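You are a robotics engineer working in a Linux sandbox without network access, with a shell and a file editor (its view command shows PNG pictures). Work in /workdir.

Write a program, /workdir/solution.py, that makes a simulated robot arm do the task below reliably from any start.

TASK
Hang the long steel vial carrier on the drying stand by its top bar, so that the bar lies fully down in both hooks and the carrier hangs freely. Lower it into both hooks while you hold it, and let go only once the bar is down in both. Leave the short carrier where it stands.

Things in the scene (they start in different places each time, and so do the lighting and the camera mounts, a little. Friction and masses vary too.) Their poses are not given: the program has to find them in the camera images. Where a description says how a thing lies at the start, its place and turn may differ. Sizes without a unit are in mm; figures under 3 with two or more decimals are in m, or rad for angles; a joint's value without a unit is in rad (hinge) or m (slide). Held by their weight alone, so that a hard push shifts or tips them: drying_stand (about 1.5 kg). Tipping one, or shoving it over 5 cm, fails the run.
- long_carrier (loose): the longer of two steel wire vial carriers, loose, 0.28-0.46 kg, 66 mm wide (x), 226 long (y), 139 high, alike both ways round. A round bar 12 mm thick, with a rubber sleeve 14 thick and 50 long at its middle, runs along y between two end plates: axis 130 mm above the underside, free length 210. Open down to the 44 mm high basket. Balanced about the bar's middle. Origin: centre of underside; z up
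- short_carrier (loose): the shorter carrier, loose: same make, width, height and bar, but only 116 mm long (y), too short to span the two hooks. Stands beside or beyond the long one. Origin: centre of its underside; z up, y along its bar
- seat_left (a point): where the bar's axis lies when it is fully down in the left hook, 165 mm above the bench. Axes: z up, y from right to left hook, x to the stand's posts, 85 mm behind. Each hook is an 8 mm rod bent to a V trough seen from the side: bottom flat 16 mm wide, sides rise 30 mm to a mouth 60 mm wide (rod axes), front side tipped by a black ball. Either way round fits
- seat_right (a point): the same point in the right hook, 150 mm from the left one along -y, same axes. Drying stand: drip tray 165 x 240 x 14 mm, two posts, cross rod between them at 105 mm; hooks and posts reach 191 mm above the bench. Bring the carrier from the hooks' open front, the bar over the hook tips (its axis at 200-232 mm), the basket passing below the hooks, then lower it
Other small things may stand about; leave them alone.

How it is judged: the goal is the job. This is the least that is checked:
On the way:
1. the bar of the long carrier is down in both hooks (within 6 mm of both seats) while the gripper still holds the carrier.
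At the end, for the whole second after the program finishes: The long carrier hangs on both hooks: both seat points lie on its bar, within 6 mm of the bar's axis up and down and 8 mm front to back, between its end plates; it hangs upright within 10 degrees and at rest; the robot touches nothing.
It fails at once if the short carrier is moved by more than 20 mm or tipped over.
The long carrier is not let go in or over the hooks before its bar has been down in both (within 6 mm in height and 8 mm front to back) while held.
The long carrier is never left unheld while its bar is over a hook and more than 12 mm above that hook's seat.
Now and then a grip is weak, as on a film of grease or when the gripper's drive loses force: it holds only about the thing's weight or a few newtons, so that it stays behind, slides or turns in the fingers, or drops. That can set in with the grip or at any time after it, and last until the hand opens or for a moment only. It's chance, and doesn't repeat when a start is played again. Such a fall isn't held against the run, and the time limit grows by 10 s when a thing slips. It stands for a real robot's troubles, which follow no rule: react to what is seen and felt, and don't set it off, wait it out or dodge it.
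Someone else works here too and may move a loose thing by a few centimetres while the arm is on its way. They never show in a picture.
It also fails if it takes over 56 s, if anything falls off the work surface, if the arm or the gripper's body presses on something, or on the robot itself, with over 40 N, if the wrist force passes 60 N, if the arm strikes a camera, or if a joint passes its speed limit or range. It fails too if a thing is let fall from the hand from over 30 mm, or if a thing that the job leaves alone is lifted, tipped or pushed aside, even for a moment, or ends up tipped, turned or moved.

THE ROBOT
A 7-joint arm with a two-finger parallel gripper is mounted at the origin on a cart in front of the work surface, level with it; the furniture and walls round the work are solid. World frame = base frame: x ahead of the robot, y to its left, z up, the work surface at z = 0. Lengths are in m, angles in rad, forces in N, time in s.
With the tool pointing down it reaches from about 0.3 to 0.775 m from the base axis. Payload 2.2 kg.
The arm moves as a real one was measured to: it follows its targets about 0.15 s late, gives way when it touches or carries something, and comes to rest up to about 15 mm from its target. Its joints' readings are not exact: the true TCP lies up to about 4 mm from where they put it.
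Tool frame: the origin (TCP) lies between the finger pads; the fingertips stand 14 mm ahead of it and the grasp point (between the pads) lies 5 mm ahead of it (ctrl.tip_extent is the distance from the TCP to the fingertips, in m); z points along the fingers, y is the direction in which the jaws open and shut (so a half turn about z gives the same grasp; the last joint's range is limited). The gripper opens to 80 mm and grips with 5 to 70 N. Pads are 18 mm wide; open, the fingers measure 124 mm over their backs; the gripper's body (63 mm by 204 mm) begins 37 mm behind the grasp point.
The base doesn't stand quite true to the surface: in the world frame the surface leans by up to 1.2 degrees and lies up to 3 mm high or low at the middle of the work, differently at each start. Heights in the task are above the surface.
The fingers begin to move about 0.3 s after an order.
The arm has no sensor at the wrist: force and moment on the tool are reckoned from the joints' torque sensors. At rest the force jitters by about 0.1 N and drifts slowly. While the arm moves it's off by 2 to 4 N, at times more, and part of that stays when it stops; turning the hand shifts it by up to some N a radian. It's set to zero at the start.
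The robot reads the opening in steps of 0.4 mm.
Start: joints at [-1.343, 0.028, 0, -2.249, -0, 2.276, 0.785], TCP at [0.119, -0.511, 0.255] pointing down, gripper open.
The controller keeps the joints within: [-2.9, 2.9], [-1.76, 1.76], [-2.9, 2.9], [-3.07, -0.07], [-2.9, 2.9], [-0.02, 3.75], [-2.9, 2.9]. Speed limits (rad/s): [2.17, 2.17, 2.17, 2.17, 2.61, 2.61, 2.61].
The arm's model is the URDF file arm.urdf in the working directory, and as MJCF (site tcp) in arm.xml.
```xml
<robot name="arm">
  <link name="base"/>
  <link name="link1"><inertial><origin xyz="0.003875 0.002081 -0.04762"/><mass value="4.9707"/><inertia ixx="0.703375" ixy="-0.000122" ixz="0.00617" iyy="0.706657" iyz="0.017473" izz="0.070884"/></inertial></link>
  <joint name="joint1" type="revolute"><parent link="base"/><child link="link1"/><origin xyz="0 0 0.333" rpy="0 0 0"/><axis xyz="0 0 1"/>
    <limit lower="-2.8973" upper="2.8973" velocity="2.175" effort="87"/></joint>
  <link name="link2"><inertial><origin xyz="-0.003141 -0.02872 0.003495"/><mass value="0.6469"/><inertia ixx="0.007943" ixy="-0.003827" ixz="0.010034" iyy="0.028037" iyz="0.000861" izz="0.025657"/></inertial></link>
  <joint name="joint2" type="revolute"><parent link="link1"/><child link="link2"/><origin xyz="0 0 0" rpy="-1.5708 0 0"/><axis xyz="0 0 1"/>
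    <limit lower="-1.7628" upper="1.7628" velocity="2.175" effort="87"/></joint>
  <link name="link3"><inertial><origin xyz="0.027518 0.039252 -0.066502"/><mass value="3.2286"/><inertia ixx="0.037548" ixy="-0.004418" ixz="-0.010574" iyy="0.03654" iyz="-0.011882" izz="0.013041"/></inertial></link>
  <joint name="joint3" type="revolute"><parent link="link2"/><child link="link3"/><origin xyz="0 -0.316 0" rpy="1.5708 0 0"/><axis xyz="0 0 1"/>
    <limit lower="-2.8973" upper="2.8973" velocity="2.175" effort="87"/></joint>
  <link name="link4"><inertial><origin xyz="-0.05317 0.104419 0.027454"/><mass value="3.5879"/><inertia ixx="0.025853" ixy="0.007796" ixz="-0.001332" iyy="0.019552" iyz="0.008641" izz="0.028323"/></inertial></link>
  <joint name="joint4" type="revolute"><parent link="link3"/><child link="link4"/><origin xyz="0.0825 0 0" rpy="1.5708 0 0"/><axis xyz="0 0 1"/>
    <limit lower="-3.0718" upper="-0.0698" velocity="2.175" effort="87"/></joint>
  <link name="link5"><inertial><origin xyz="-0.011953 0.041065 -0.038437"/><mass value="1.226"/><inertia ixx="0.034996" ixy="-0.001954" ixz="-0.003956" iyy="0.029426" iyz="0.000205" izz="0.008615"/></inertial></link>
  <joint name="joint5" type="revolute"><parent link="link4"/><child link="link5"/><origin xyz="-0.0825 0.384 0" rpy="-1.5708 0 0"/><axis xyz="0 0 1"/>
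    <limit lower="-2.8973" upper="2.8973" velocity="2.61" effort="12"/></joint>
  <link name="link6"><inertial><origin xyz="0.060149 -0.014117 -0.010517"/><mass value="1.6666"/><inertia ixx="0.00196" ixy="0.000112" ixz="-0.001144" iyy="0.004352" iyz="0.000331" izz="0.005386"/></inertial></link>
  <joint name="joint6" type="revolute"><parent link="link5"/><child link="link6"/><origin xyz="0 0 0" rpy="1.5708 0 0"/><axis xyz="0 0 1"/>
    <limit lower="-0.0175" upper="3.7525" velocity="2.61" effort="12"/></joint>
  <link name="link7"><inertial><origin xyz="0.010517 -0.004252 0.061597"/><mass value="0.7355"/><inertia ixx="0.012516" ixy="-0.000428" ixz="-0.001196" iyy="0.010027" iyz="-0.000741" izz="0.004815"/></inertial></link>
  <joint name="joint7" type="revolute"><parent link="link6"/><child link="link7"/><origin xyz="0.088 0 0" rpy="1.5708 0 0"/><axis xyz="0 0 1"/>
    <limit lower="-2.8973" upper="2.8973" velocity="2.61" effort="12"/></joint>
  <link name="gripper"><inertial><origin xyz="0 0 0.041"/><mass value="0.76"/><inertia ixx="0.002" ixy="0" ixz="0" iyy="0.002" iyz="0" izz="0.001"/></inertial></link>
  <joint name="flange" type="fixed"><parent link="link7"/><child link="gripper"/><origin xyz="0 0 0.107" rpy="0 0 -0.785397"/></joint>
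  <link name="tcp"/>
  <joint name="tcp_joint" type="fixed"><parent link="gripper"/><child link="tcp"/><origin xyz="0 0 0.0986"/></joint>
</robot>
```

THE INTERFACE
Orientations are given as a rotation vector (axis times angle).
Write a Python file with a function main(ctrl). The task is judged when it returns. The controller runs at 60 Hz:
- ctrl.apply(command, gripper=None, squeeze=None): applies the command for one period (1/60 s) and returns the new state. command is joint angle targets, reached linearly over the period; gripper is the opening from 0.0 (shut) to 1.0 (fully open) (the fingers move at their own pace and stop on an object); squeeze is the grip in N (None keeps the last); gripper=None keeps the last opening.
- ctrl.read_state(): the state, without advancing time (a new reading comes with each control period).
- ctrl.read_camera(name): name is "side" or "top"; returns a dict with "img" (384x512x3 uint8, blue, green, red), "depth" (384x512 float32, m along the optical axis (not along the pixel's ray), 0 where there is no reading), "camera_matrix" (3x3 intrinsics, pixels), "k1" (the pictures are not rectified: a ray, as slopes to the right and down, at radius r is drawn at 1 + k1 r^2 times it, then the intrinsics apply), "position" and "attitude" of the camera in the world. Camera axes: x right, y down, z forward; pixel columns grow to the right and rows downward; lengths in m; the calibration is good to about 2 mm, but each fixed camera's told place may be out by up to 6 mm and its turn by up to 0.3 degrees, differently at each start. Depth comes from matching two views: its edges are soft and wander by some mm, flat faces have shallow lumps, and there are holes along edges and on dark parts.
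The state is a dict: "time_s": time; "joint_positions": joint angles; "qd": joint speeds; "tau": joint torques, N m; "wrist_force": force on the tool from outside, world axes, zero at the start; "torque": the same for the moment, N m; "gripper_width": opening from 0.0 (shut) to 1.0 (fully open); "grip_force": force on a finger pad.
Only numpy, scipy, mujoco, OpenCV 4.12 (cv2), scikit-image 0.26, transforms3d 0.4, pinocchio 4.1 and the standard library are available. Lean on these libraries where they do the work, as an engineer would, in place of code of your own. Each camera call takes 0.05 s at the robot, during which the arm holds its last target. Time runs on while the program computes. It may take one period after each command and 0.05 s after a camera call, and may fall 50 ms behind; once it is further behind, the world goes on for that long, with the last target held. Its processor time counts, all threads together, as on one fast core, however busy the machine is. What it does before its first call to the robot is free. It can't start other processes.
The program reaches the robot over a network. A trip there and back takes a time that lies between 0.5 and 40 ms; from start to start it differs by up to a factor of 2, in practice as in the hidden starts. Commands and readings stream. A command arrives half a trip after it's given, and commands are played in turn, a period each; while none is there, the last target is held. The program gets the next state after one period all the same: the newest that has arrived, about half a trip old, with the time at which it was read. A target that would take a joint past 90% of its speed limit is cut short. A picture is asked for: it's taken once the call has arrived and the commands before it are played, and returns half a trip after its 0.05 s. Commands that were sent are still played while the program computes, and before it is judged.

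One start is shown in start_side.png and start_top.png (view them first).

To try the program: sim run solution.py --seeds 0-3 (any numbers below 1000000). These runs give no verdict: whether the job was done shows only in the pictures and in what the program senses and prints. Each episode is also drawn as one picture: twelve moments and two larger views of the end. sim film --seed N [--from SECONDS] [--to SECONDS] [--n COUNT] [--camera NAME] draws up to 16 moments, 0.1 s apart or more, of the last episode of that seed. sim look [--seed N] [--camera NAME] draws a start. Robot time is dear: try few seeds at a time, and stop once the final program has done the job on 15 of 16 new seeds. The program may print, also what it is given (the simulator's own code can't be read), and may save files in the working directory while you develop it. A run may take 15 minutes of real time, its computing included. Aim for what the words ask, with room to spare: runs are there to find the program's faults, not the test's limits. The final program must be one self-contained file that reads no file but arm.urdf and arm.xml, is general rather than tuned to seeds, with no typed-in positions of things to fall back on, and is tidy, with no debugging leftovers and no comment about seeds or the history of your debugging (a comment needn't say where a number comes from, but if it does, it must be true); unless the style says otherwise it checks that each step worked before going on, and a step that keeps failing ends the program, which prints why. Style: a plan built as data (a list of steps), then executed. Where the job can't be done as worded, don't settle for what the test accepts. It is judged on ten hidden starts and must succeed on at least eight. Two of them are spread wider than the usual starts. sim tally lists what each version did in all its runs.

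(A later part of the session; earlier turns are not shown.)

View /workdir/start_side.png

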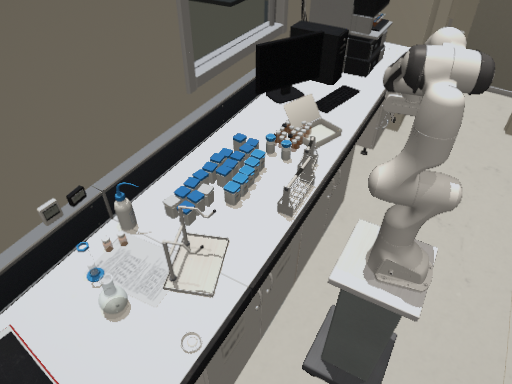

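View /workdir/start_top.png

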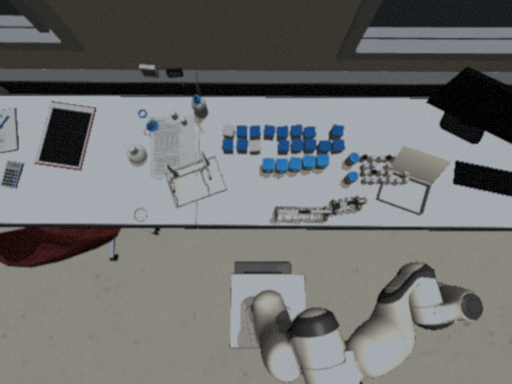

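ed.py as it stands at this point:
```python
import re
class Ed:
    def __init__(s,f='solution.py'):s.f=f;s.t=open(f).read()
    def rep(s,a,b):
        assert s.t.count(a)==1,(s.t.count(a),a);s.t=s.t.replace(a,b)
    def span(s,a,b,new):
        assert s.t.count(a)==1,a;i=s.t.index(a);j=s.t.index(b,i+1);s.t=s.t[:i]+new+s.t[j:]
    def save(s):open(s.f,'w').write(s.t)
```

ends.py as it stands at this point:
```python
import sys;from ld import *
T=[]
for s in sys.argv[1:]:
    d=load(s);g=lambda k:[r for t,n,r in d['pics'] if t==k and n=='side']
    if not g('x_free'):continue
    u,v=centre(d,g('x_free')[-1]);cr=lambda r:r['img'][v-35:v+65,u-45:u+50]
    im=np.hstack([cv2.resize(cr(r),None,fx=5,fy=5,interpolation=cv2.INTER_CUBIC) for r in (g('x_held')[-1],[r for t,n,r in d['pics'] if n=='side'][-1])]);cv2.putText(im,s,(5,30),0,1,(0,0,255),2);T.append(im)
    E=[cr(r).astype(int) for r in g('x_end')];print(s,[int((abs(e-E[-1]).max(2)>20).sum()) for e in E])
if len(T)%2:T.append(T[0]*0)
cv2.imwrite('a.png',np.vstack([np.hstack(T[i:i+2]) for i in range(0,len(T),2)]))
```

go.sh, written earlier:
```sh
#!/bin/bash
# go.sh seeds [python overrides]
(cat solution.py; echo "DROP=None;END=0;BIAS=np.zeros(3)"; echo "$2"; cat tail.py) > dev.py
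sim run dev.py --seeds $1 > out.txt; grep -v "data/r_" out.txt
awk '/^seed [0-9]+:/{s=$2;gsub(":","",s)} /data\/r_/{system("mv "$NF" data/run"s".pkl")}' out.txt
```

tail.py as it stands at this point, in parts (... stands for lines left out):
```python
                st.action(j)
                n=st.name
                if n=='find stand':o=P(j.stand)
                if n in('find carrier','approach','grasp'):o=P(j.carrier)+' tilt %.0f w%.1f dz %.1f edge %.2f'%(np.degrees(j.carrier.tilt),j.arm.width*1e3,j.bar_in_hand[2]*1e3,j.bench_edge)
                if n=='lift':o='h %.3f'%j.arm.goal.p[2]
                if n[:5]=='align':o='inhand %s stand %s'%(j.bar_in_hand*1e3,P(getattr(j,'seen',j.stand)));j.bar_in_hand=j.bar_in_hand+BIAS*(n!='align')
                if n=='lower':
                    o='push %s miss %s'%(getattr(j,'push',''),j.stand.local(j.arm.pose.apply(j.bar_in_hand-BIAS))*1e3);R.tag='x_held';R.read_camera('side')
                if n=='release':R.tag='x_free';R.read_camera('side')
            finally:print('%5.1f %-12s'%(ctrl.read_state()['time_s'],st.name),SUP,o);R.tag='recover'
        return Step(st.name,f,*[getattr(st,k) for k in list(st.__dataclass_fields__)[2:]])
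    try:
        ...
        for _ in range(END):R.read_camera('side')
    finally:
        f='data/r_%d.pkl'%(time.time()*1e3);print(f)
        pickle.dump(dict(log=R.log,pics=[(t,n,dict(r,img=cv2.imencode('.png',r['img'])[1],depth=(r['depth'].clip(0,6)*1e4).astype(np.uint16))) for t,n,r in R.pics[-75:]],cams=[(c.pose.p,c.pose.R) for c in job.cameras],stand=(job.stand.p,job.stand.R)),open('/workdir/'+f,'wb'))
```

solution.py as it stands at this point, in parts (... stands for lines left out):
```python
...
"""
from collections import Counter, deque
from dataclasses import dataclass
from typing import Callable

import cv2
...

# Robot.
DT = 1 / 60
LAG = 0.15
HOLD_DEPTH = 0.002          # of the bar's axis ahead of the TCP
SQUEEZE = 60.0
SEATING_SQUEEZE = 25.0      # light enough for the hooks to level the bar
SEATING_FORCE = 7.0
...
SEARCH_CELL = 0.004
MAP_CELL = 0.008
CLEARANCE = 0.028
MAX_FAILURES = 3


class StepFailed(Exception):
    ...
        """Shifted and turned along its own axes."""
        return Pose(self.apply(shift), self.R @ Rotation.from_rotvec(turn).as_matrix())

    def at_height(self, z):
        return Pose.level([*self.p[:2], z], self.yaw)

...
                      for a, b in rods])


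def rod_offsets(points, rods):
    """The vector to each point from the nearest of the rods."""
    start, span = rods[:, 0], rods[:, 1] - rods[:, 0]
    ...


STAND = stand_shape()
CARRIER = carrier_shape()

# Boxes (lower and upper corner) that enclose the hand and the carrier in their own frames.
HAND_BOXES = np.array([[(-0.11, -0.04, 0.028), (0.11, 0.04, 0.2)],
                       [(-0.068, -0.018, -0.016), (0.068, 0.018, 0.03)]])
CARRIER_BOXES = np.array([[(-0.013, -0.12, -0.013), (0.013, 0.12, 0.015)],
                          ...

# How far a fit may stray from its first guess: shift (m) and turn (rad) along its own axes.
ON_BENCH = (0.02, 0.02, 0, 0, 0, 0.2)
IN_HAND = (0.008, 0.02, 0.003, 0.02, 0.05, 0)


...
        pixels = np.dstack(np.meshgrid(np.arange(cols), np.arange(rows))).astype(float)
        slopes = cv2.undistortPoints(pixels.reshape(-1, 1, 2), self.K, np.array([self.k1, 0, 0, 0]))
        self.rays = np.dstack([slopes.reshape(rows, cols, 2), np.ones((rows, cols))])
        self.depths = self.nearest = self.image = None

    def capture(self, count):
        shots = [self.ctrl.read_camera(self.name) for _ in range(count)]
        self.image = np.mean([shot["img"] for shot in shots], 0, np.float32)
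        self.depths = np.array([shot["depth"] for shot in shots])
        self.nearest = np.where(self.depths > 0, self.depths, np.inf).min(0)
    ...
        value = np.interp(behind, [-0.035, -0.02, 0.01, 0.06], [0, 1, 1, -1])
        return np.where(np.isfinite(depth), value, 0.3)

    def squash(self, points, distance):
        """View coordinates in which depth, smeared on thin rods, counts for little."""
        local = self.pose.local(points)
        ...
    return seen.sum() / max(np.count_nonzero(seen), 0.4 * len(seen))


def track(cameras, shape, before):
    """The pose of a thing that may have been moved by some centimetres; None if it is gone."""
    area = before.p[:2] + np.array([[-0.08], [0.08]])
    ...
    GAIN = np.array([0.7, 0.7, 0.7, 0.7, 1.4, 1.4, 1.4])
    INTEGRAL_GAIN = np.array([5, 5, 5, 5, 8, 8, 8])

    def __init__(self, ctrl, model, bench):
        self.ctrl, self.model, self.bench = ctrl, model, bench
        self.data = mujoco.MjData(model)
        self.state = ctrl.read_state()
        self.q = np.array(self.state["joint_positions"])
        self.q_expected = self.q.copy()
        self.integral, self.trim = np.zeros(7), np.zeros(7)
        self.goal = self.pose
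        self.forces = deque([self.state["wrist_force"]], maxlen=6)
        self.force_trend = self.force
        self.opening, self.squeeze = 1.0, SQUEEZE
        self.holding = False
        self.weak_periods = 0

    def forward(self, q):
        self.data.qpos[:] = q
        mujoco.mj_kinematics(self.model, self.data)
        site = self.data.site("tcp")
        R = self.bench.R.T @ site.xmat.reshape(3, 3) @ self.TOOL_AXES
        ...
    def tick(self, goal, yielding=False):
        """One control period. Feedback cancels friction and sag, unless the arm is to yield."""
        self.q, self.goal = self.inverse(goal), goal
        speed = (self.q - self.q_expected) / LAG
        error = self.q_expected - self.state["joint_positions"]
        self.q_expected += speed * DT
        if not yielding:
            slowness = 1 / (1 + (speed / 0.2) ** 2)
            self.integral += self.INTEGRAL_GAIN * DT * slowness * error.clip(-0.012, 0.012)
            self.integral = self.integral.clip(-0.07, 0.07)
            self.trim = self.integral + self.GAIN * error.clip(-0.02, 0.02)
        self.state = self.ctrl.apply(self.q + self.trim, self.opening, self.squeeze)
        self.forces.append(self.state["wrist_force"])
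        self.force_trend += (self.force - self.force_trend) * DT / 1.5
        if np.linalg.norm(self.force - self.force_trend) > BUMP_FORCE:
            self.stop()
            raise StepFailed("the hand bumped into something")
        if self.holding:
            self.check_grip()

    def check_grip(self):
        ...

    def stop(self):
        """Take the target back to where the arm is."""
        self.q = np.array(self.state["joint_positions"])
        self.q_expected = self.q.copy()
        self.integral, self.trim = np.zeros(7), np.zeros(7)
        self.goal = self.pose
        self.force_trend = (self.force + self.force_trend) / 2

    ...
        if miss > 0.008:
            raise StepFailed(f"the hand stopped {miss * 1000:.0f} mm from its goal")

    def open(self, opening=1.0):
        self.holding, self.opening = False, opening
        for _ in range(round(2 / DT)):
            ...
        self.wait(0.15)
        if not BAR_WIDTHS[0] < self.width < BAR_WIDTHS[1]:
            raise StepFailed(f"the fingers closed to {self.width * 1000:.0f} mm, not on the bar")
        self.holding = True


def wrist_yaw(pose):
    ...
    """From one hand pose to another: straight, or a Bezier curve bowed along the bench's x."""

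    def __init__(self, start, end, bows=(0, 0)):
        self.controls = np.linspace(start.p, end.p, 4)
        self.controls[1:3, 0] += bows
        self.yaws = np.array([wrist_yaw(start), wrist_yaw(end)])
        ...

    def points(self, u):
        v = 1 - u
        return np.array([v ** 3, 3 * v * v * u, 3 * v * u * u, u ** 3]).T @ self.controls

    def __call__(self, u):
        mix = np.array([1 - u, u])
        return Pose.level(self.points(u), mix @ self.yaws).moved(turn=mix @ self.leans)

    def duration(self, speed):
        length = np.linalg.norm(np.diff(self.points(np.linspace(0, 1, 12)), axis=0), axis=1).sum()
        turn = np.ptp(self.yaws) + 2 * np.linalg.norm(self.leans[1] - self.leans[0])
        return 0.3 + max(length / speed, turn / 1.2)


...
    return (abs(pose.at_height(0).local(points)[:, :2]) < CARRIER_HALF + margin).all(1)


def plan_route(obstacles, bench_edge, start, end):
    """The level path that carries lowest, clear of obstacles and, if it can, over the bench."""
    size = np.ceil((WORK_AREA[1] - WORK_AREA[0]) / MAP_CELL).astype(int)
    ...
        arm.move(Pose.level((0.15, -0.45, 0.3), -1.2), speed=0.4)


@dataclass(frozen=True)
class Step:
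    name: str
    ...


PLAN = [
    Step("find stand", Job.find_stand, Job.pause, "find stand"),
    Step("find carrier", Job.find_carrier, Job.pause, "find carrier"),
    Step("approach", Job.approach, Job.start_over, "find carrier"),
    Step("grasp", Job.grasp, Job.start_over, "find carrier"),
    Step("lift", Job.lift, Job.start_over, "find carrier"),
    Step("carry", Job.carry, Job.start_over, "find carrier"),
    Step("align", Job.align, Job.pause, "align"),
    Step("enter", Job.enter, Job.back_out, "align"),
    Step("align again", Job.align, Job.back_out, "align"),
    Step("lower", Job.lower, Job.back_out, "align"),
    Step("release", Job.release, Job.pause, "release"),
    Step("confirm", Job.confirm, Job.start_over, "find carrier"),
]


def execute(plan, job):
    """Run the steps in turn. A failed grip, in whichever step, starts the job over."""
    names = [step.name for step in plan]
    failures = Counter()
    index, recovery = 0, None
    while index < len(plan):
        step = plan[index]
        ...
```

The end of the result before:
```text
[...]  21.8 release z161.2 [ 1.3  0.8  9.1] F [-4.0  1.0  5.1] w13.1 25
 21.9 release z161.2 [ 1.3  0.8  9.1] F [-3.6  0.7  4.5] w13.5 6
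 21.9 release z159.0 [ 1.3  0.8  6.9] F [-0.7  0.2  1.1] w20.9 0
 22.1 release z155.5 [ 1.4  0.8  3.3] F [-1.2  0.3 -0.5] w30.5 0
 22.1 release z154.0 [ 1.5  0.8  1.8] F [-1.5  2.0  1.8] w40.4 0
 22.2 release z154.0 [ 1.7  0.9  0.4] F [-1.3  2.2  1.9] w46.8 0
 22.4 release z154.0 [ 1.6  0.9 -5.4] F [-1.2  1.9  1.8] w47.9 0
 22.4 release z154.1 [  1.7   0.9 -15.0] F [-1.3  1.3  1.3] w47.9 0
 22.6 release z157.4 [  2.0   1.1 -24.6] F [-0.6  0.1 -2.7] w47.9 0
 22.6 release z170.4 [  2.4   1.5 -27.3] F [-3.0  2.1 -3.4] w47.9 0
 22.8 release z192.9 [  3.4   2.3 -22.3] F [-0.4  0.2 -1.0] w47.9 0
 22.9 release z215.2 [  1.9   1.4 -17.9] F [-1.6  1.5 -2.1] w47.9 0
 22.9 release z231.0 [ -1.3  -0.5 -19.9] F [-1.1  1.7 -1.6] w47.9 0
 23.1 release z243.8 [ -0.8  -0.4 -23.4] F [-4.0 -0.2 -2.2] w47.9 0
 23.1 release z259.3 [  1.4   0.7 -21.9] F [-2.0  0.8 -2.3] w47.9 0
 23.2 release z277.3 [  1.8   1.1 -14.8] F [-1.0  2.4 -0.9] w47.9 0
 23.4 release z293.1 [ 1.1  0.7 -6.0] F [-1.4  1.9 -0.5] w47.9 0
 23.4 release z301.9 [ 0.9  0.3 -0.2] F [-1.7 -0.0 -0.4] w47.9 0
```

```bash
cd /workdir; python3 - <<'E'
from ed import Ed
e=Ed()
e.rep("LAG = 0.15\n","LAG = 0.15\nRESPONSE_INERTIA = 0.009    # the joints follow like 1 / (RESPONSE_INERTIA s^2 + LAG s + 1)\n")
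e.rep("MAX_FAILURES = 3\n","TRAVEL_HEIGHT = 0.26\nMAX_FAILURES = 3\nTIME_LIMIT = 56.0\nSLIP_ALLOWANCE = 10.0\n")
e.rep("IN_HAND = (","ANY_POSE = (0.02, 0.02, 0.02, 0.2, 0.2, 0.2)\nIN_HAND = (")
e.span("    GAIN = np","\n    def __init__(self, ctrl, model",'''    GAIN = np.array([0.6, 0.6, 0.6, 0.6, 1.2, 1.2, 1.2])
    SPEED_GAIN = np.array([0.06, 0.06, 0.06, 0.05, 0.02, 0.02, 0.02])
    INTEGRAL_GAIN = np.array([4, 4, 4, 4, 7, 7, 7])
''')
e.span('''        self.q = np.array(self.state["joint_positions"])
        self.q_expected = self.q.copy()
        self.integral, self.trim = np.zeros(7), np.zeros(7)
        self.goal = self.pose
        self.forces''',"    def forward",'''        self.forces = deque([self.state["wrist_force"]], maxlen=6)
        self.grip_forces = deque([0.0], maxlen=8)
        self.force_trend = self.force
        self.opening, self.squeeze = 1.0, SQUEEZE
        self.holding = False
        self.least_grip = 0.0
        self.stop()

''')
e.span("        speed = (self.q - self.q_expected)","        self.state = self.ctrl.apply",'''        error = self.q_expected - self.state["joint_positions"]
        speed_error = self.qd_expected - self.state["qd"]
        self.qd_expected += (self.q - self.q_expected - LAG * self.qd_expected) * DT / RESPONSE_INERTIA
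        self.q_expected += self.qd_expected * DT
        if not yielding:
            slowness = 1 / (1 + (self.qd_expected / 0.2) ** 2)
            self.integral += self.INTEGRAL_GAIN * DT * slowness * error.clip(-0.012, 0.012)
            self.integral = self.integral.clip(-0.07, 0.07)
            feedback = self.GAIN * error + self.SPEED_GAIN * speed_error
            self.trim = self.integral + feedback.clip(-0.025, 0.025)
''')
e.rep('''        self.force_trend += (''','''        self.grip_forces.append(self.state["grip_force"])
        self.force_trend += (''')
e.span("        if self.holding:\n","    def stop",'''        if self.holding and self.width < BAR_WIDTHS[0]:
            self.holding = False
            raise GripFailed("the bar slipped out of the fingers")
        if self.holding and max(self.grip_forces) < self.least_grip:
            self.least_grip = 0.0
            raise GripFailed("the grip has gone weak")

''')
e.rep("        self.q_expected = self.q.copy()\n","        self.q_expected, self.qd_expected = self.q.copy(), np.zeros(7)\n")
e.rep("        self.holding = True\n","        self.holding, self.least_grip = True, 0.4 * squeeze\n        self.wait(DT)\n")
e.rep("    def open(self",'''    def lower_onto(self, height, speed):
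        """Go down until something near the given height bears the load; return the force felt."""
        free = deque([self.force], maxlen=40)
        while self.goal.p[2] > height + 0.012:
            self.tick(self.goal.moved((0, 0, -1.5 * speed * DT)))
            free.append(self.force)
            if self.force[2] - np.median(free, 0)[2] > SEATING_FORCE:
                break
        free = np.median(free, 0)
        while (load := self.force[2] - free[2]) < SEATING_FORCE and self.goal.p[2] > height - 0.02:
            self.tick(self.goal.moved((0, 0, -speed * DT)), yielding=load > 3)
        self.wait(0.3)
        return self.force - free

    def open(self''')
e.rep("return 0.3 + max(length / speed, turn / 1.2)","return 0.3 + max(length / speed, 2.2 * np.sqrt(length), turn / 1.2)")
e.span("def plan_route(","@dataclass(frozen=True)",'''class HeightMap:
    """The height of whatever stands on the bench, for planning where the carrier can go."""

    def __init__(self, points, bench_edge):
        self.bench_edge = bench_edge
        self.size = np.ceil((WORK_AREA[1] - WORK_AREA[0]) / MAP_CELL).astype(int)
        self.heights = np.zeros(self.size, np.float32)
        np.maximum.at(self.heights, self.cells(points), points[:, 2])

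    def cells(self, points):
        cells = ((points[..., :2] - WORK_AREA[0]) / MAP_CELL).astype(int)
        return tuple(cells.clip(0, self.size - 1).T)

    def below(self, yaw, margin=CLEARANCE):
        """Per cell, the greatest height under a carrier that has its middle there."""
        reach = int(np.linalg.norm(CARRIER_HALF + margin) / MAP_CELL) + 1
        around = np.mgrid[-reach:reach + 1, -reach:reach + 1, :1].reshape(3, -1).T * MAP_CELL
        footprint = under_carrier(around, Pose.level((0, 0, 0), yaw), margin)
        return cv2.dilate(self.heights, footprint.reshape(2 * reach + 1, -1).astype(np.uint8))

    def off_limits(self, points):
        """How far each point lies beyond the bench's safe edge, and beyond easy reach."""
        return ((self.bench_edge + 0.06 - points[:, 0]).clip(0),
                (abs(np.linalg.norm(points[:, :2], axis=1) - 0.53) - 0.2).clip(0))

    def route(self, start, end):
        """The level path that carries lowest, clear of everything and, if it can, over the bench."""
        stages = np.linspace(0, 1, 30)
        maps = np.array([self.below(yaw)
                         for yaw in np.linspace(wrist_yaw(start), wrist_yaw(end), len(stages))])
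        options = []
        for bows in product(np.linspace(-0.24, 0.24, 13), repeat=2):
            points = bezier(start.p, end.p, bows, stages)
            below = maps[(np.arange(len(stages)), *self.cells(points))]
            overhang, overreach = self.off_limits(points)
            cost = (below.max() + below.mean() + 6 * overhang.mean() + 20 * overreach.max()
                    + 0.1 * np.linalg.norm(bows))
            options.append((cost, bows, below.max() + CLEARANCE + BAR_HEIGHT))
        _, bows, height = min(options)
        height = max(height, start.p[2])
        return HandPath(start.at_height(height), end.at_height(height), bows)

    def free_place(self, pose):
        """The nearest pose in which the carrier can stand on the bench."""
        cells = np.argwhere(self.below(pose.yaw, 0.014) == 0)
        places = WORK_AREA[0] + (cells + 0.5) * MAP_CELL
        cost = np.linalg.norm(places - pose.p[:2], axis=1) + 20 * sum(self.off_limits(places))
        return Pose.level([*places[cost.argmin()], BAR_HEIGHT], pose.yaw)


# ------------------------------------------------------------------ steps

class Job:
    """The steps of the job, their recoveries, and what they know of the scene."""

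    def __init__(self, ctrl):
        model = mujoco.MjModel.from_xml_path("arm.xml")
        self.cameras = self.top, self.side = Camera(ctrl, "top"), Camera(ctrl, "side")
        for camera in self.cameras:
            camera.capture(2)
        self.arm = Arm(ctrl, model, level_cameras(self.cameras))
        self.deadline = TIME_LIMIT
        self.stand = self.carrier = None
        self.side_view = None           # the carrier as the side camera alone places it
        self.clutter = self.bench_edge = self.route = None
        self.bar_in_hand = np.zeros(3)

    # What is where.

    def look(self, cameras, count):
        """Take pictures, and blank the hand in them."""
        self.arm.wait(0.1)
        for camera in cameras:
            camera.capture(count)
        self.arm.wait(2 * DT)
        for camera in cameras:
            camera.hide(self.arm.pose, HAND_BOXES)

    def map_clutter(self):
        """Note the bench's front edge and all that stands on it, apart from carrier and stand."""
        cloud = in_work_area(self.top.cloud(count=2))
        self.bench_edge = np.percentile(cloud[abs(cloud[:, 2]) < 0.005, 0], 2)
        cloud = cloud[(cloud[:, 0] > self.bench_edge) & (cloud[:, 2] > 0.02) & (cloud[:, 2] < 0.3)]
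        cloud = cloud[~under_carrier(cloud, self.carrier, 0.008)]
        for shape, pose in ((CARRIER, self.carrier), (STAND, self.stand)):
            distance = self.top.pose.local(pose.p)[2]
            in_view = rod_offsets(self.top.squash(cloud, distance)[:, :2],
                                  self.top.squash(pose.apply(shape.rods), distance)[..., :2])
            cloud = cloud[np.linalg.norm(in_view, axis=1) > 0.02]
        self.clutter = cloud

    def height_map(self):
        """The hooks are too thin for the depth to show their height, so the model stands in."""
        stand = self.stand.apply(np.vstack([STAND.solid + (-0.006, 0, 0.006), TRAY_RIM]))
        return HeightMap(np.vstack([self.clutter, stand]), self.bench_edge)

    def carrier_has_moved(self):
        """Follow the carrier with the side camera; the arm hides it from above."""
        self.look([self.side], 4)
        before = self.side_view
        now = track([self.side], CARRIER, before)
        if now is None:
            raise StepFailed("the carrier is no longer where it was")
        turn = wrap(now.yaw - before.yaw, np.pi)
        across, lengthwise, _ = abs(before.local(now.p))
        if across < 0.007 and lengthwise < 0.014 and abs(turn) < 0.09:
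            return False
        self.side_view = now
        self.carrier = self.carrier.slid(now.p - before.p, turn)
        return True

    def track_stand(self, bar):
        """The stand's pose in the latest pictures, with the held carrier blanked."""
        for camera in self.cameras:
            camera.hide(bar, CARRIER_BOXES)
        stand = track(self.cameras, STAND, self.stand)
        if stand is None:
            raise StepFailed("the stand is no longer where it was")
        return stand

    def hand_at(self, x, z):
        """The hand's pose that puts the bar at (x, 0, z) in the stand's frame."""
        return self.stand.moved((x, 0, z) - self.bar_in_hand)

    def grasp_pose(self):
        """The hand round the bar's middle, the way round that needs less turning at the stand."""
        yaw = self.stand.yaw + wrap(self.carrier.yaw - self.stand.yaw, np.pi)
        if yaw - np.arctan2(self.carrier.p[1], self.carrier.p[0]) > 1.9:
            yaw -= np.pi
        return self.carrier.moved(turn=(0, 0, yaw - self.carrier.yaw))

    def over_hooks(self, point):
        x, y, z = self.stand.local(point)
        return abs(x) < 0.035 and abs(y) < 0.05 and z > -0.018

    # Steps.

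    def find_stand(self):
        """Find the stand, and shift the cameras so that they agree on its place."""
        self.look(self.cameras, 5)
        guess = search(self.cameras, STAND, SEAT_HEIGHT)
        places = [refine([camera], STAND, guess, ON_BENCH).p for camera in self.cameras]
        guess.p = np.mean(places, 0)
        if support(self.cameras, STAND, guess) < 0.15 or np.ptp(places, axis=0).max() > 0.025:
            raise StepFailed("the stand is not to be seen")
        for camera, place in zip(self.cameras, places):
            camera.pose.p += guess.p - place
        self.stand = refine(self.cameras, STAND, guess, ON_BENCH)

    def find_carrier(self):
        self.look(self.cameras, 4)
        self.carrier = locate_carrier(self.cameras)
        if self.carrier is None:
            raise StepFailed("the long carrier is not to be seen standing or hanging")
        self.side_view = refine([self.side], CARRIER, self.carrier, ON_BENCH)
        if self.clutter is None:
            self.map_clutter()

    def approach(self):
        self.arm.move(self.grasp_pose().at_height(TRAVEL_HEIGHT), speed=0.35)
        self.carrier_has_moved()

    def reach(self):
        """Put the open fingers round the bar, looking on the way whether it is still there."""
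        for _ in range(4):
            self.arm.move(self.grasp_pose().moved((0, 0, 0.05)))
            if self.carrier_has_moved():
                continue
            self.arm.move(self.grasp_pose(), speed=0.08)
            self.arm.settle()
            if not self.carrier_has_moved():
                return
            self.arm.move(self.arm.goal.moved((0, 0, 0.05)))
        raise StepFailed("the carrier does not keep still")

    def grasp(self):
        self.arm.close(SQUEEZE)
        self.bar_in_hand = np.array([0, 0, self.carrier.p[2] - self.arm.pose.p[2]])

    def lift(self):
        """Plan the way to the stand's front and raise the carrier to that way's height."""
        self.leave_stand()
        heights = self.height_map()
        below = heights.below(self.stand.yaw, 0.012)
        fronts = [self.hand_at(-gap, ENTRY_RISE) for gap in (0.12, 0.10, 0.085)]
        front = min(fronts, key=lambda pose: max(below[heights.cells(pose.p)], 0.07))
        self.route = heights.route(self.arm.goal, front)
        self.arm.move(self.route(0), speed=0.15)

    def carry(self):
        self.arm.follow(self.route, self.route.duration(0.25))
        self.arm.move(self.arm.goal.at_height(self.hand_at(0, ENTRY_RISE).p[2]), speed=0.15)
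        self.arm.settle(0.004)

    def align(self):
        """See the bar and the stand in the same pictures, so that the cameras' errors cancel."""
        self.look(self.cameras, 5)
        hand = self.arm.pose
        bar = refine(self.cameras, CARRIER, hand.moved(self.bar_in_hand), IN_HAND)
        if support(self.cameras, CARRIER, bar) < 0.25 or abs(bar.R[2, 1]) > 0.12:
            raise GripFailed("the carrier has shifted in the fingers")
        self.bar_in_hand = hand.local(bar.p)
        stand = self.seen = self.track_stand(bar)
        if np.linalg.norm(stand.p - self.stand.p) > 0.004 or abs(wrap(stand.yaw - self.stand.yaw)) > 0.04:
            self.stand = stand

    def enter(self):
        """Bring the bar in over the hook tips. From here on the hooks are the nearest support."""
        x, y, _ = self.stand.local(self.arm.goal.apply(self.bar_in_hand))
        if abs(y) > 0.008:
            self.arm.move(self.hand_at(x, ENTRY_RISE))
        self.arm.least_grip = 0.0
        self.arm.move(self.hand_at(0, ENTRY_RISE), speed=0.14)
        self.arm.settle(0.004)

    def lower(self):
        """Lower the bar until the hooks bear it."""
        arm = self.arm
        if np.linalg.norm(arm.goal.p - self.hand_at(0, ENTRY_RISE).p) > 0.008:
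            arm.move(self.hand_at(0, ENTRY_RISE))
        arm.move(self.hand_at(0, 0.028), speed=0.06)
        arm.settle(0.002)
        arm.squeeze = SEATING_SQUEEZE
        self.push = arm.lower_onto(self.hand_at(0, 0).p[2], 0.015) @ self.stand.R

    def check_seated(self):
        self.look(self.cameras, 3)
        bar = self.arm.pose.moved(self.bar_in_hand)
        self.seen = self.track_stand(bar)

    def release(self):
        arm = self.arm
        arm.open(0.6)
        arm.move(arm.goal.at_height(TRAVEL_HEIGHT + 0.05), speed=0.15)

    def confirm(self):
        self.look(self.cameras, 4)
        bar = refine(self.cameras, CARRIER, self.stand, ON_BENCH)
        self.seen = bar
        across, lengthwise, _ = abs(self.stand.local(bar.p))
        if support(self.cameras, CARRIER, bar) < 0.3 or across > 0.012 or lengthwise > 0.035:
            raise StepFailed("the carrier is not seen in the hooks")

    def await_rest(self):
        """Watch the basket for a full swing at a time, until it is still."""
        basket = self.stand.apply(along(chain((0, -0.1, -0.11), (0, 0.1, -0.11)), 0.05))
        while self.arm.state["time_s"] < self.deadline - 2.5:
            self.look([self.side], 9)
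            if self.side.sway(basket) < 0.0004:
                return
        print("The carrier still sways a little, and the time is up.")

    # Recoveries.

    def pause(self):
        self.arm.wait(0.3)

    def raise_bar(self):
        self.arm.squeeze = SQUEEZE
        self.arm.move(self.arm.goal.at_height(self.hand_at(0, ENTRY_RISE).p[2]), speed=0.1)
        self.arm.settle(0.004)

    def leave_stand(self):
        """If the held carrier's basket is under the hooks, draw it out to the front."""
        arm = self.arm
        if not under_carrier(self.stand.apply(STAND.solid), arm.goal, 0.012).any():
            return
        if self.over_hooks(arm.goal.p):
            self.raise_bar()
        elif arm.goal.p[2] < SEAT_HEIGHT:
            arm.move(arm.goal.slid((0, 0, 0.02)))
        ends = self.stand.local(arm.goal.apply([(0, -BAR_HALF, 0), (0, BAR_HALF, 0)]))
        arm.move(arm.goal.slid(-(ends[:, 0].max() + 0.11) * self.stand.R[:, 0]), speed=0.12)

    def put_down(self):
        """Stand the held carrier on the nearest free part of the bench."""
        arm = self.arm
        self.leave_stand()
        heights = self.height_map()
        place = heights.free_place(arm.goal)
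        if np.linalg.norm((arm.goal.p - self.carrier.p)[:2]) < 0.005:
            place = self.grasp_pose()
        else:
            route = heights.route(arm.goal, place)
            arm.move(route(0))
            arm.follow(route, route.duration(0.2))
        arm.move(place.moved((0, 0, min(0.02, arm.goal.p[2] - place.p[2]))), speed=0.15)
        arm.lower_onto(place.p[2], 0.025)

    def start_over(self):
        """Let go without dropping anything, and take the arm out of the cameras' way."""
        arm = self.arm
        arm.least_grip = 0.0
        if arm.holding and np.linalg.norm(arm.goal.p - self.carrier.p) > 0.003:
            self.put_down()
        arm.open()
        arm.move(arm.goal.at_height(max(arm.goal.p[2], TRAVEL_HEIGHT)))
        bearing = max(np.arctan2(arm.goal.p[1], arm.goal.p[0]) - 1.0, -1.4)
        aside = Pose.level((0, 0, TRAVEL_HEIGHT + 0.04), bearing).moved((0.42, 0, 0))
        arm.move(aside, speed=0.35)


''')
e.span("PLAN = [","def execute",'''PLAN = [
    Step("find stand", Job.find_stand, Job.pause, "find stand"),
    Step("find carrier", Job.find_carrier, Job.pause, "find carrier"),
    Step("approach", Job.approach, Job.start_over, "find carrier"),
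    Step("reach", Job.reach, Job.start_over, "find carrier"),
    Step("grasp", Job.grasp, Job.start_over, "find carrier"),
    Step("lift", Job.lift, Job.start_over, "find carrier"),
    Step("carry", Job.carry, Job.start_over, "find carrier"),
    Step("align in front", Job.align, Job.pause, "align in front"),
    Step("enter", Job.enter, Job.leave_stand, "align in front"),
    Step("align over hooks", Job.align, Job.leave_stand, "align in front"),
    Step("lower", Job.lower, Job.raise_bar, "align over hooks"),
    Step("check seated", Job.check_seated, Job.raise_bar, "align over hooks"),
    Step("release", Job.release, Job.pause, "release"),
    Step("confirm", Job.confirm, Job.start_over, "find carrier"),
    Step("await rest", Job.await_rest, Job.pause, "await rest"),
]


''')
e.rep("from typing","from itertools import product\nfrom typing")
e.rep('''    def at_height''','''    def slid(self, shift, turn=0.0):
        """Shifted along the bench's axes and turned about the vertical."""
        return Pose(self.p + shift, Pose.level(self.p, turn).R @ self.R)

    def at_height''')
e.rep('''def rod_offsets''','''def bezier(start, end, bows, u):
    """Points at u (0..1) of a curve whose two inner control points are pushed along x."""
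    controls = np.linspace(start, end, 4)
    controls[1:3, 0] += bows
    v = 1 - u
    return np.array([v ** 3, 3 * v * v * u, 3 * v * u * u, u ** 3]).T @ controls


def rod_offsets''')
e.span("        self.controls = np.lin","        self.yaws","        self.ends, self.bows = (start.p, end.p), bows\n")
e.span("        v = 1 - u\n        return np.array([v ** 3, 3 * v * v * u, 3 * v * u * u, u ** 3]).T @ self","\n    def __call__","        return bezier(*self.ends, self.bows, u)\n")
e.rep("CARRIER = carrier_shape()\n",'''CARRIER = carrier_shape()
TRAY_RIM = along(chain((0.105, -0.12, -0.151), (-0.06, -0.12, -0.151), (-0.06, 0.12, -0.151),
                       (0.105, 0.12, -0.151)), 0.01)
''')
e.rep("self.image = None","self.images = None")
e.rep('''self.image = np.mean([shot["img"] for shot in shots], 0, np.float32)''','''self.images = [shot["img"] for shot in shots]''')
e.rep('''    def squash(''','''    def sway(self, points):
        """The amplitude (m) with which the edges round the points moved during the pictures."""
        window = self.window(points, border=8)
        greys = np.array([cv2.GaussianBlur(image[window].mean(2), (0, 0), 1) for image in self.images])
        slope = np.hypot(*np.gradient(greys.mean(0)))
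        edges = slope > np.percentile(slope, 70)
        pixels = np.percentile(np.sqrt(2) * greys.std(0)[edges] / slope[edges], 90)
        return pixels * self.pose.local(points)[:, 2].mean() / self.K[0, 0]

    def squash(''')
e.rep('''def track(''','''def locate_carrier(cameras):
    """The long carrier's pose: on the bench or, after a slip, propped up or in the hooks."""
    fits = []
    for height in (BAR_HEIGHT, SEAT_HEIGHT):
        guess = search(cameras, CARRIER, height)
        pose = refine(cameras, CARRIER, guess, ANY_POSE)
        if abs(pose.p[2] - BAR_HEIGHT) < 0.008 and pose.tilt < 0.1:
            pose = refine(cameras, CARRIER, pose.at_height(BAR_HEIGHT), ON_BENCH)
        fits.append((support(cameras, CARRIER, pose), pose))
        if fits[-1][0] > 0.85:
            break
    score, pose = max(fits, key=lambda fit: fit[0])
    return pose if score > 0.65 else None


def track(''')
e.rep("IN_HAND = (0.008, 0.02, 0.003, 0.02,","IN_HAND = (0.008, 0.02, 0.003, 0.03,")
e.save()
e=Ed('tail.py')
e.rep("'approach','grasp')","'grasp')")
e.rep("                if n=='release'","                if n in('check seated','confirm') and hasattr(j,'seen'):o='seen %s'%(j.stand.local(j.seen.p)*1e3)\n                if n=='release'")
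e.rep("def main(","_sw=Camera.sway\ndef sw(*a):\n    r=_sw(*a);SUP.append(round(float(r)*1e3,2));return r\nCamera.sway=sw\ndef main(")
e.rep("for t,n,r in R.pics[-75:]","for t,n,r in [p for p in R.pics if p[0]!='await rest'][-72:]+R.pics[-1:]")
e.rep("finally:print(","finally:(SUP or o) and print(")
e.save()
E
./go.sh 5 "BIAS=np.array([.007,0,0])";./go.sh 10 "BIAS=np.array([-.011,0,0])"; ./go.sh 14-15;python3 ends.py 5 10 14 15
```

View /workdir/a.png

```text
seed 5: ran (25.82 s, 1.85 s of it while the program computed)
  peaks (forces smoothed over 0.04 s; joint_speed as a share of its limit): {'wrist_N': 5.69, 'joint_speed': 0.38}
  printed:
      1.6 find stand   [0.41] [486.2 424.3 165. ] 9.6
      2.5 find carrier [0.98] [ 443.9 -121.1  130. ] -23.3 tilt 0 w79.8 dz 0.0 edge 0.36
      5.3 approach     [0.82, 0.82] 
      8.3 reach        [0.72, 0.72, 0.91, 0.9] 
      9.5 grasp        [] [ 443.9 -121.1  130. ] -23.3 tilt 0 w12.8 dz 0.9 edge 0.36
     10.2 lift         [] h 0.172
     14.5 align in front [0.71, 0.44, 0.44] inhand [0.6 0.7 0.5] stand [486.5 423.4 165. ] 10.1
     16.8 align over hooks [0.93, 0.66, 0.66] inhand [-0.5 -0.4  2.3] stand [486.2 423.4 165. ] 10.1
     19.9 lower        [] push [ 3.1 -2.2  8.8] miss [-5.   0.9  0.1]
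     20.5 check seated [0.66, 0.66] seen [-0.8 -0.4  0. ]
     23.2 confirm      [0.99] seen [-5.2  3.   0. ]
     23.9 await rest   [0.03] 
    The long carrier hangs in both hooks.
seed 5 drawn, picture: /workdir/pics/film_24_5.png
1 run
seed 10: ran (16.58 s, 1.57 s of it while the program computed)
  peaks (forces smoothed over 0.04 s; joint_speed as a share of its limit): {'wrist_N': 1.96, 'joint_speed': 0.37}
  printed:
      1.7 find stand   [0.47] [505.7 276.5 165. ] 7.1
      2.6 find carrier [0.92] [ 469.6 -320.7  130. ] -65.1 tilt 0 w79.8 dz 0.0 edge 0.36
      4.8 approach     [0.15, 0.14] 
    approach: the carrier is no longer where it was
      7.7 find carrier [0.92] [ 470.9 -320.4  130. ] -64.9 tilt 0 w79.8 dz 0.0 edge 0.36
      9.8 approach     [0.13, 0.12] 
    approach: the carrier is no longer where it was
     12.7 find carrier [0.93] [ 471.7 -320.2  130. ] -64.9 tilt 0 w79.8 dz 0.0 edge 0.36
     14.8 approach     [0.11, 0.17] 
    approach: the carrier is no longer where it was
    Giving up: step 'approach' keeps failing.
seed 10 drawn, picture: /workdir/pics/film_25_10.png
1 run
seed 14: ran (44.98 s, 2.13 s of it while the program computed)
  peaks (forces smoothed over 0.04 s; joint_speed as a share of its limit): {'wrist_N': 5.63, 'joint_speed': 0.55}
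  printed:
      1.9 find stand   [0.57] [504.  420.1 165. ] 29.4
      2.9 find carrier [0.91] [540.9  70.8 132.4] -62.7 tilt 6 w79.8 dz 0.0 edge 0.36
      5.7 approach     [0.24, 0.27] 
      9.3 reach        [0.17, 0.18, 0.07, 0.08] 
    reach: the carrier is no longer where it was
     13.1 find carrier [0.93] [539.8  70.5 131.9] -62.6 tilt 6 w79.8 dz 0.0 edge 0.36
     15.3 approach     [0.27, 0.32] 
     18.1 reach        [0.11, 0.3, 0.13, 0.25] 
     19.3 grasp        [] [539.8  70.5 131.9] -62.6 tilt 6 w12.8 dz 1.9 edge 0.36
     20.2 lift         [] h 0.208
     23.6 align in front [0.94, 0.51, 0.51] inhand [ 2.6 -0.2  1.9] stand [504.4 419.9 165. ] 29.9
     26.2 align over hooks [0.96, 0.65, 0.65] inhand [2.3 1.1 1. ] stand [503.3 419.8 165. ] 29.1
     29.9 lower        [] push [-2.1 -0.6  9.4] miss [0.3 0.  0.1]
     30.6 check seated [0.57, 0.57] seen [-0.6  0.3  0. ]
     33.4 confirm      [0.9] seen [-0.7 -3.6  0. ]
     43.0 await rest   [4.54, 4.72, 3.94, 3.68, 3.38, 2.95, 2.56, 2.04, 1.6, 1.19, 0.5, 0.04] 
    The long carrier hangs in both hooks.
seed 15: ran (28.47 s, 2.08 s of it while the program computed)
  peaks (forces smoothed over 0.04 s; joint_speed as a share of its limit): {'wrist_N': 5.97, 'joint_speed': 0.55}
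  printed:
      1.7 find stand   [0.72] [511.  435.4 165. ] -23.8
      2.8 find carrier [0.78, -0.12] [480.1  42.1 130. ] -54.2 tilt 0 w79.8 dz 0.0 edge 0.36
      5.4 approach     [0.41, 0.41] 
      8.4 reach        [0.41, 0.41, 0.36, 0.36] 
      9.6 grasp        [] [480.1  42.1 130. ] -54.2 tilt 0 w12.8 dz 0.7 edge 0.36
     11.4 lift         [] h 0.349
     15.8 align in front [0.96, 0.61, 0.61] inhand [-5.4 -2.7  1.6] stand [511.2 435.6 165. ] -23.5
     18.5 align over hooks [0.78, 0.73, 0.73] inhand [-4.9 -1.  -1. ] stand [511.3 435.1 165. ] -23.8
     22.4 lower        [] push [-1.9 -4.5  9.2] miss [ 0.5  1.  -3.1]
     23.1 check seated [0.66, 0.66] seen [0.8 1.4 0. ]
     25.8 confirm      [0.85] seen [-0.   2.5  0. ]
     26.5 await rest   [0.02] 
    The long carrier hangs in both hooks.
seed 14 drawn, picture: /workdir/pics/film_27_14.png
seed 15 drawn, picture: /workdir/pics/film_27_15.png
2 run
5 []
14 []
15 []
```

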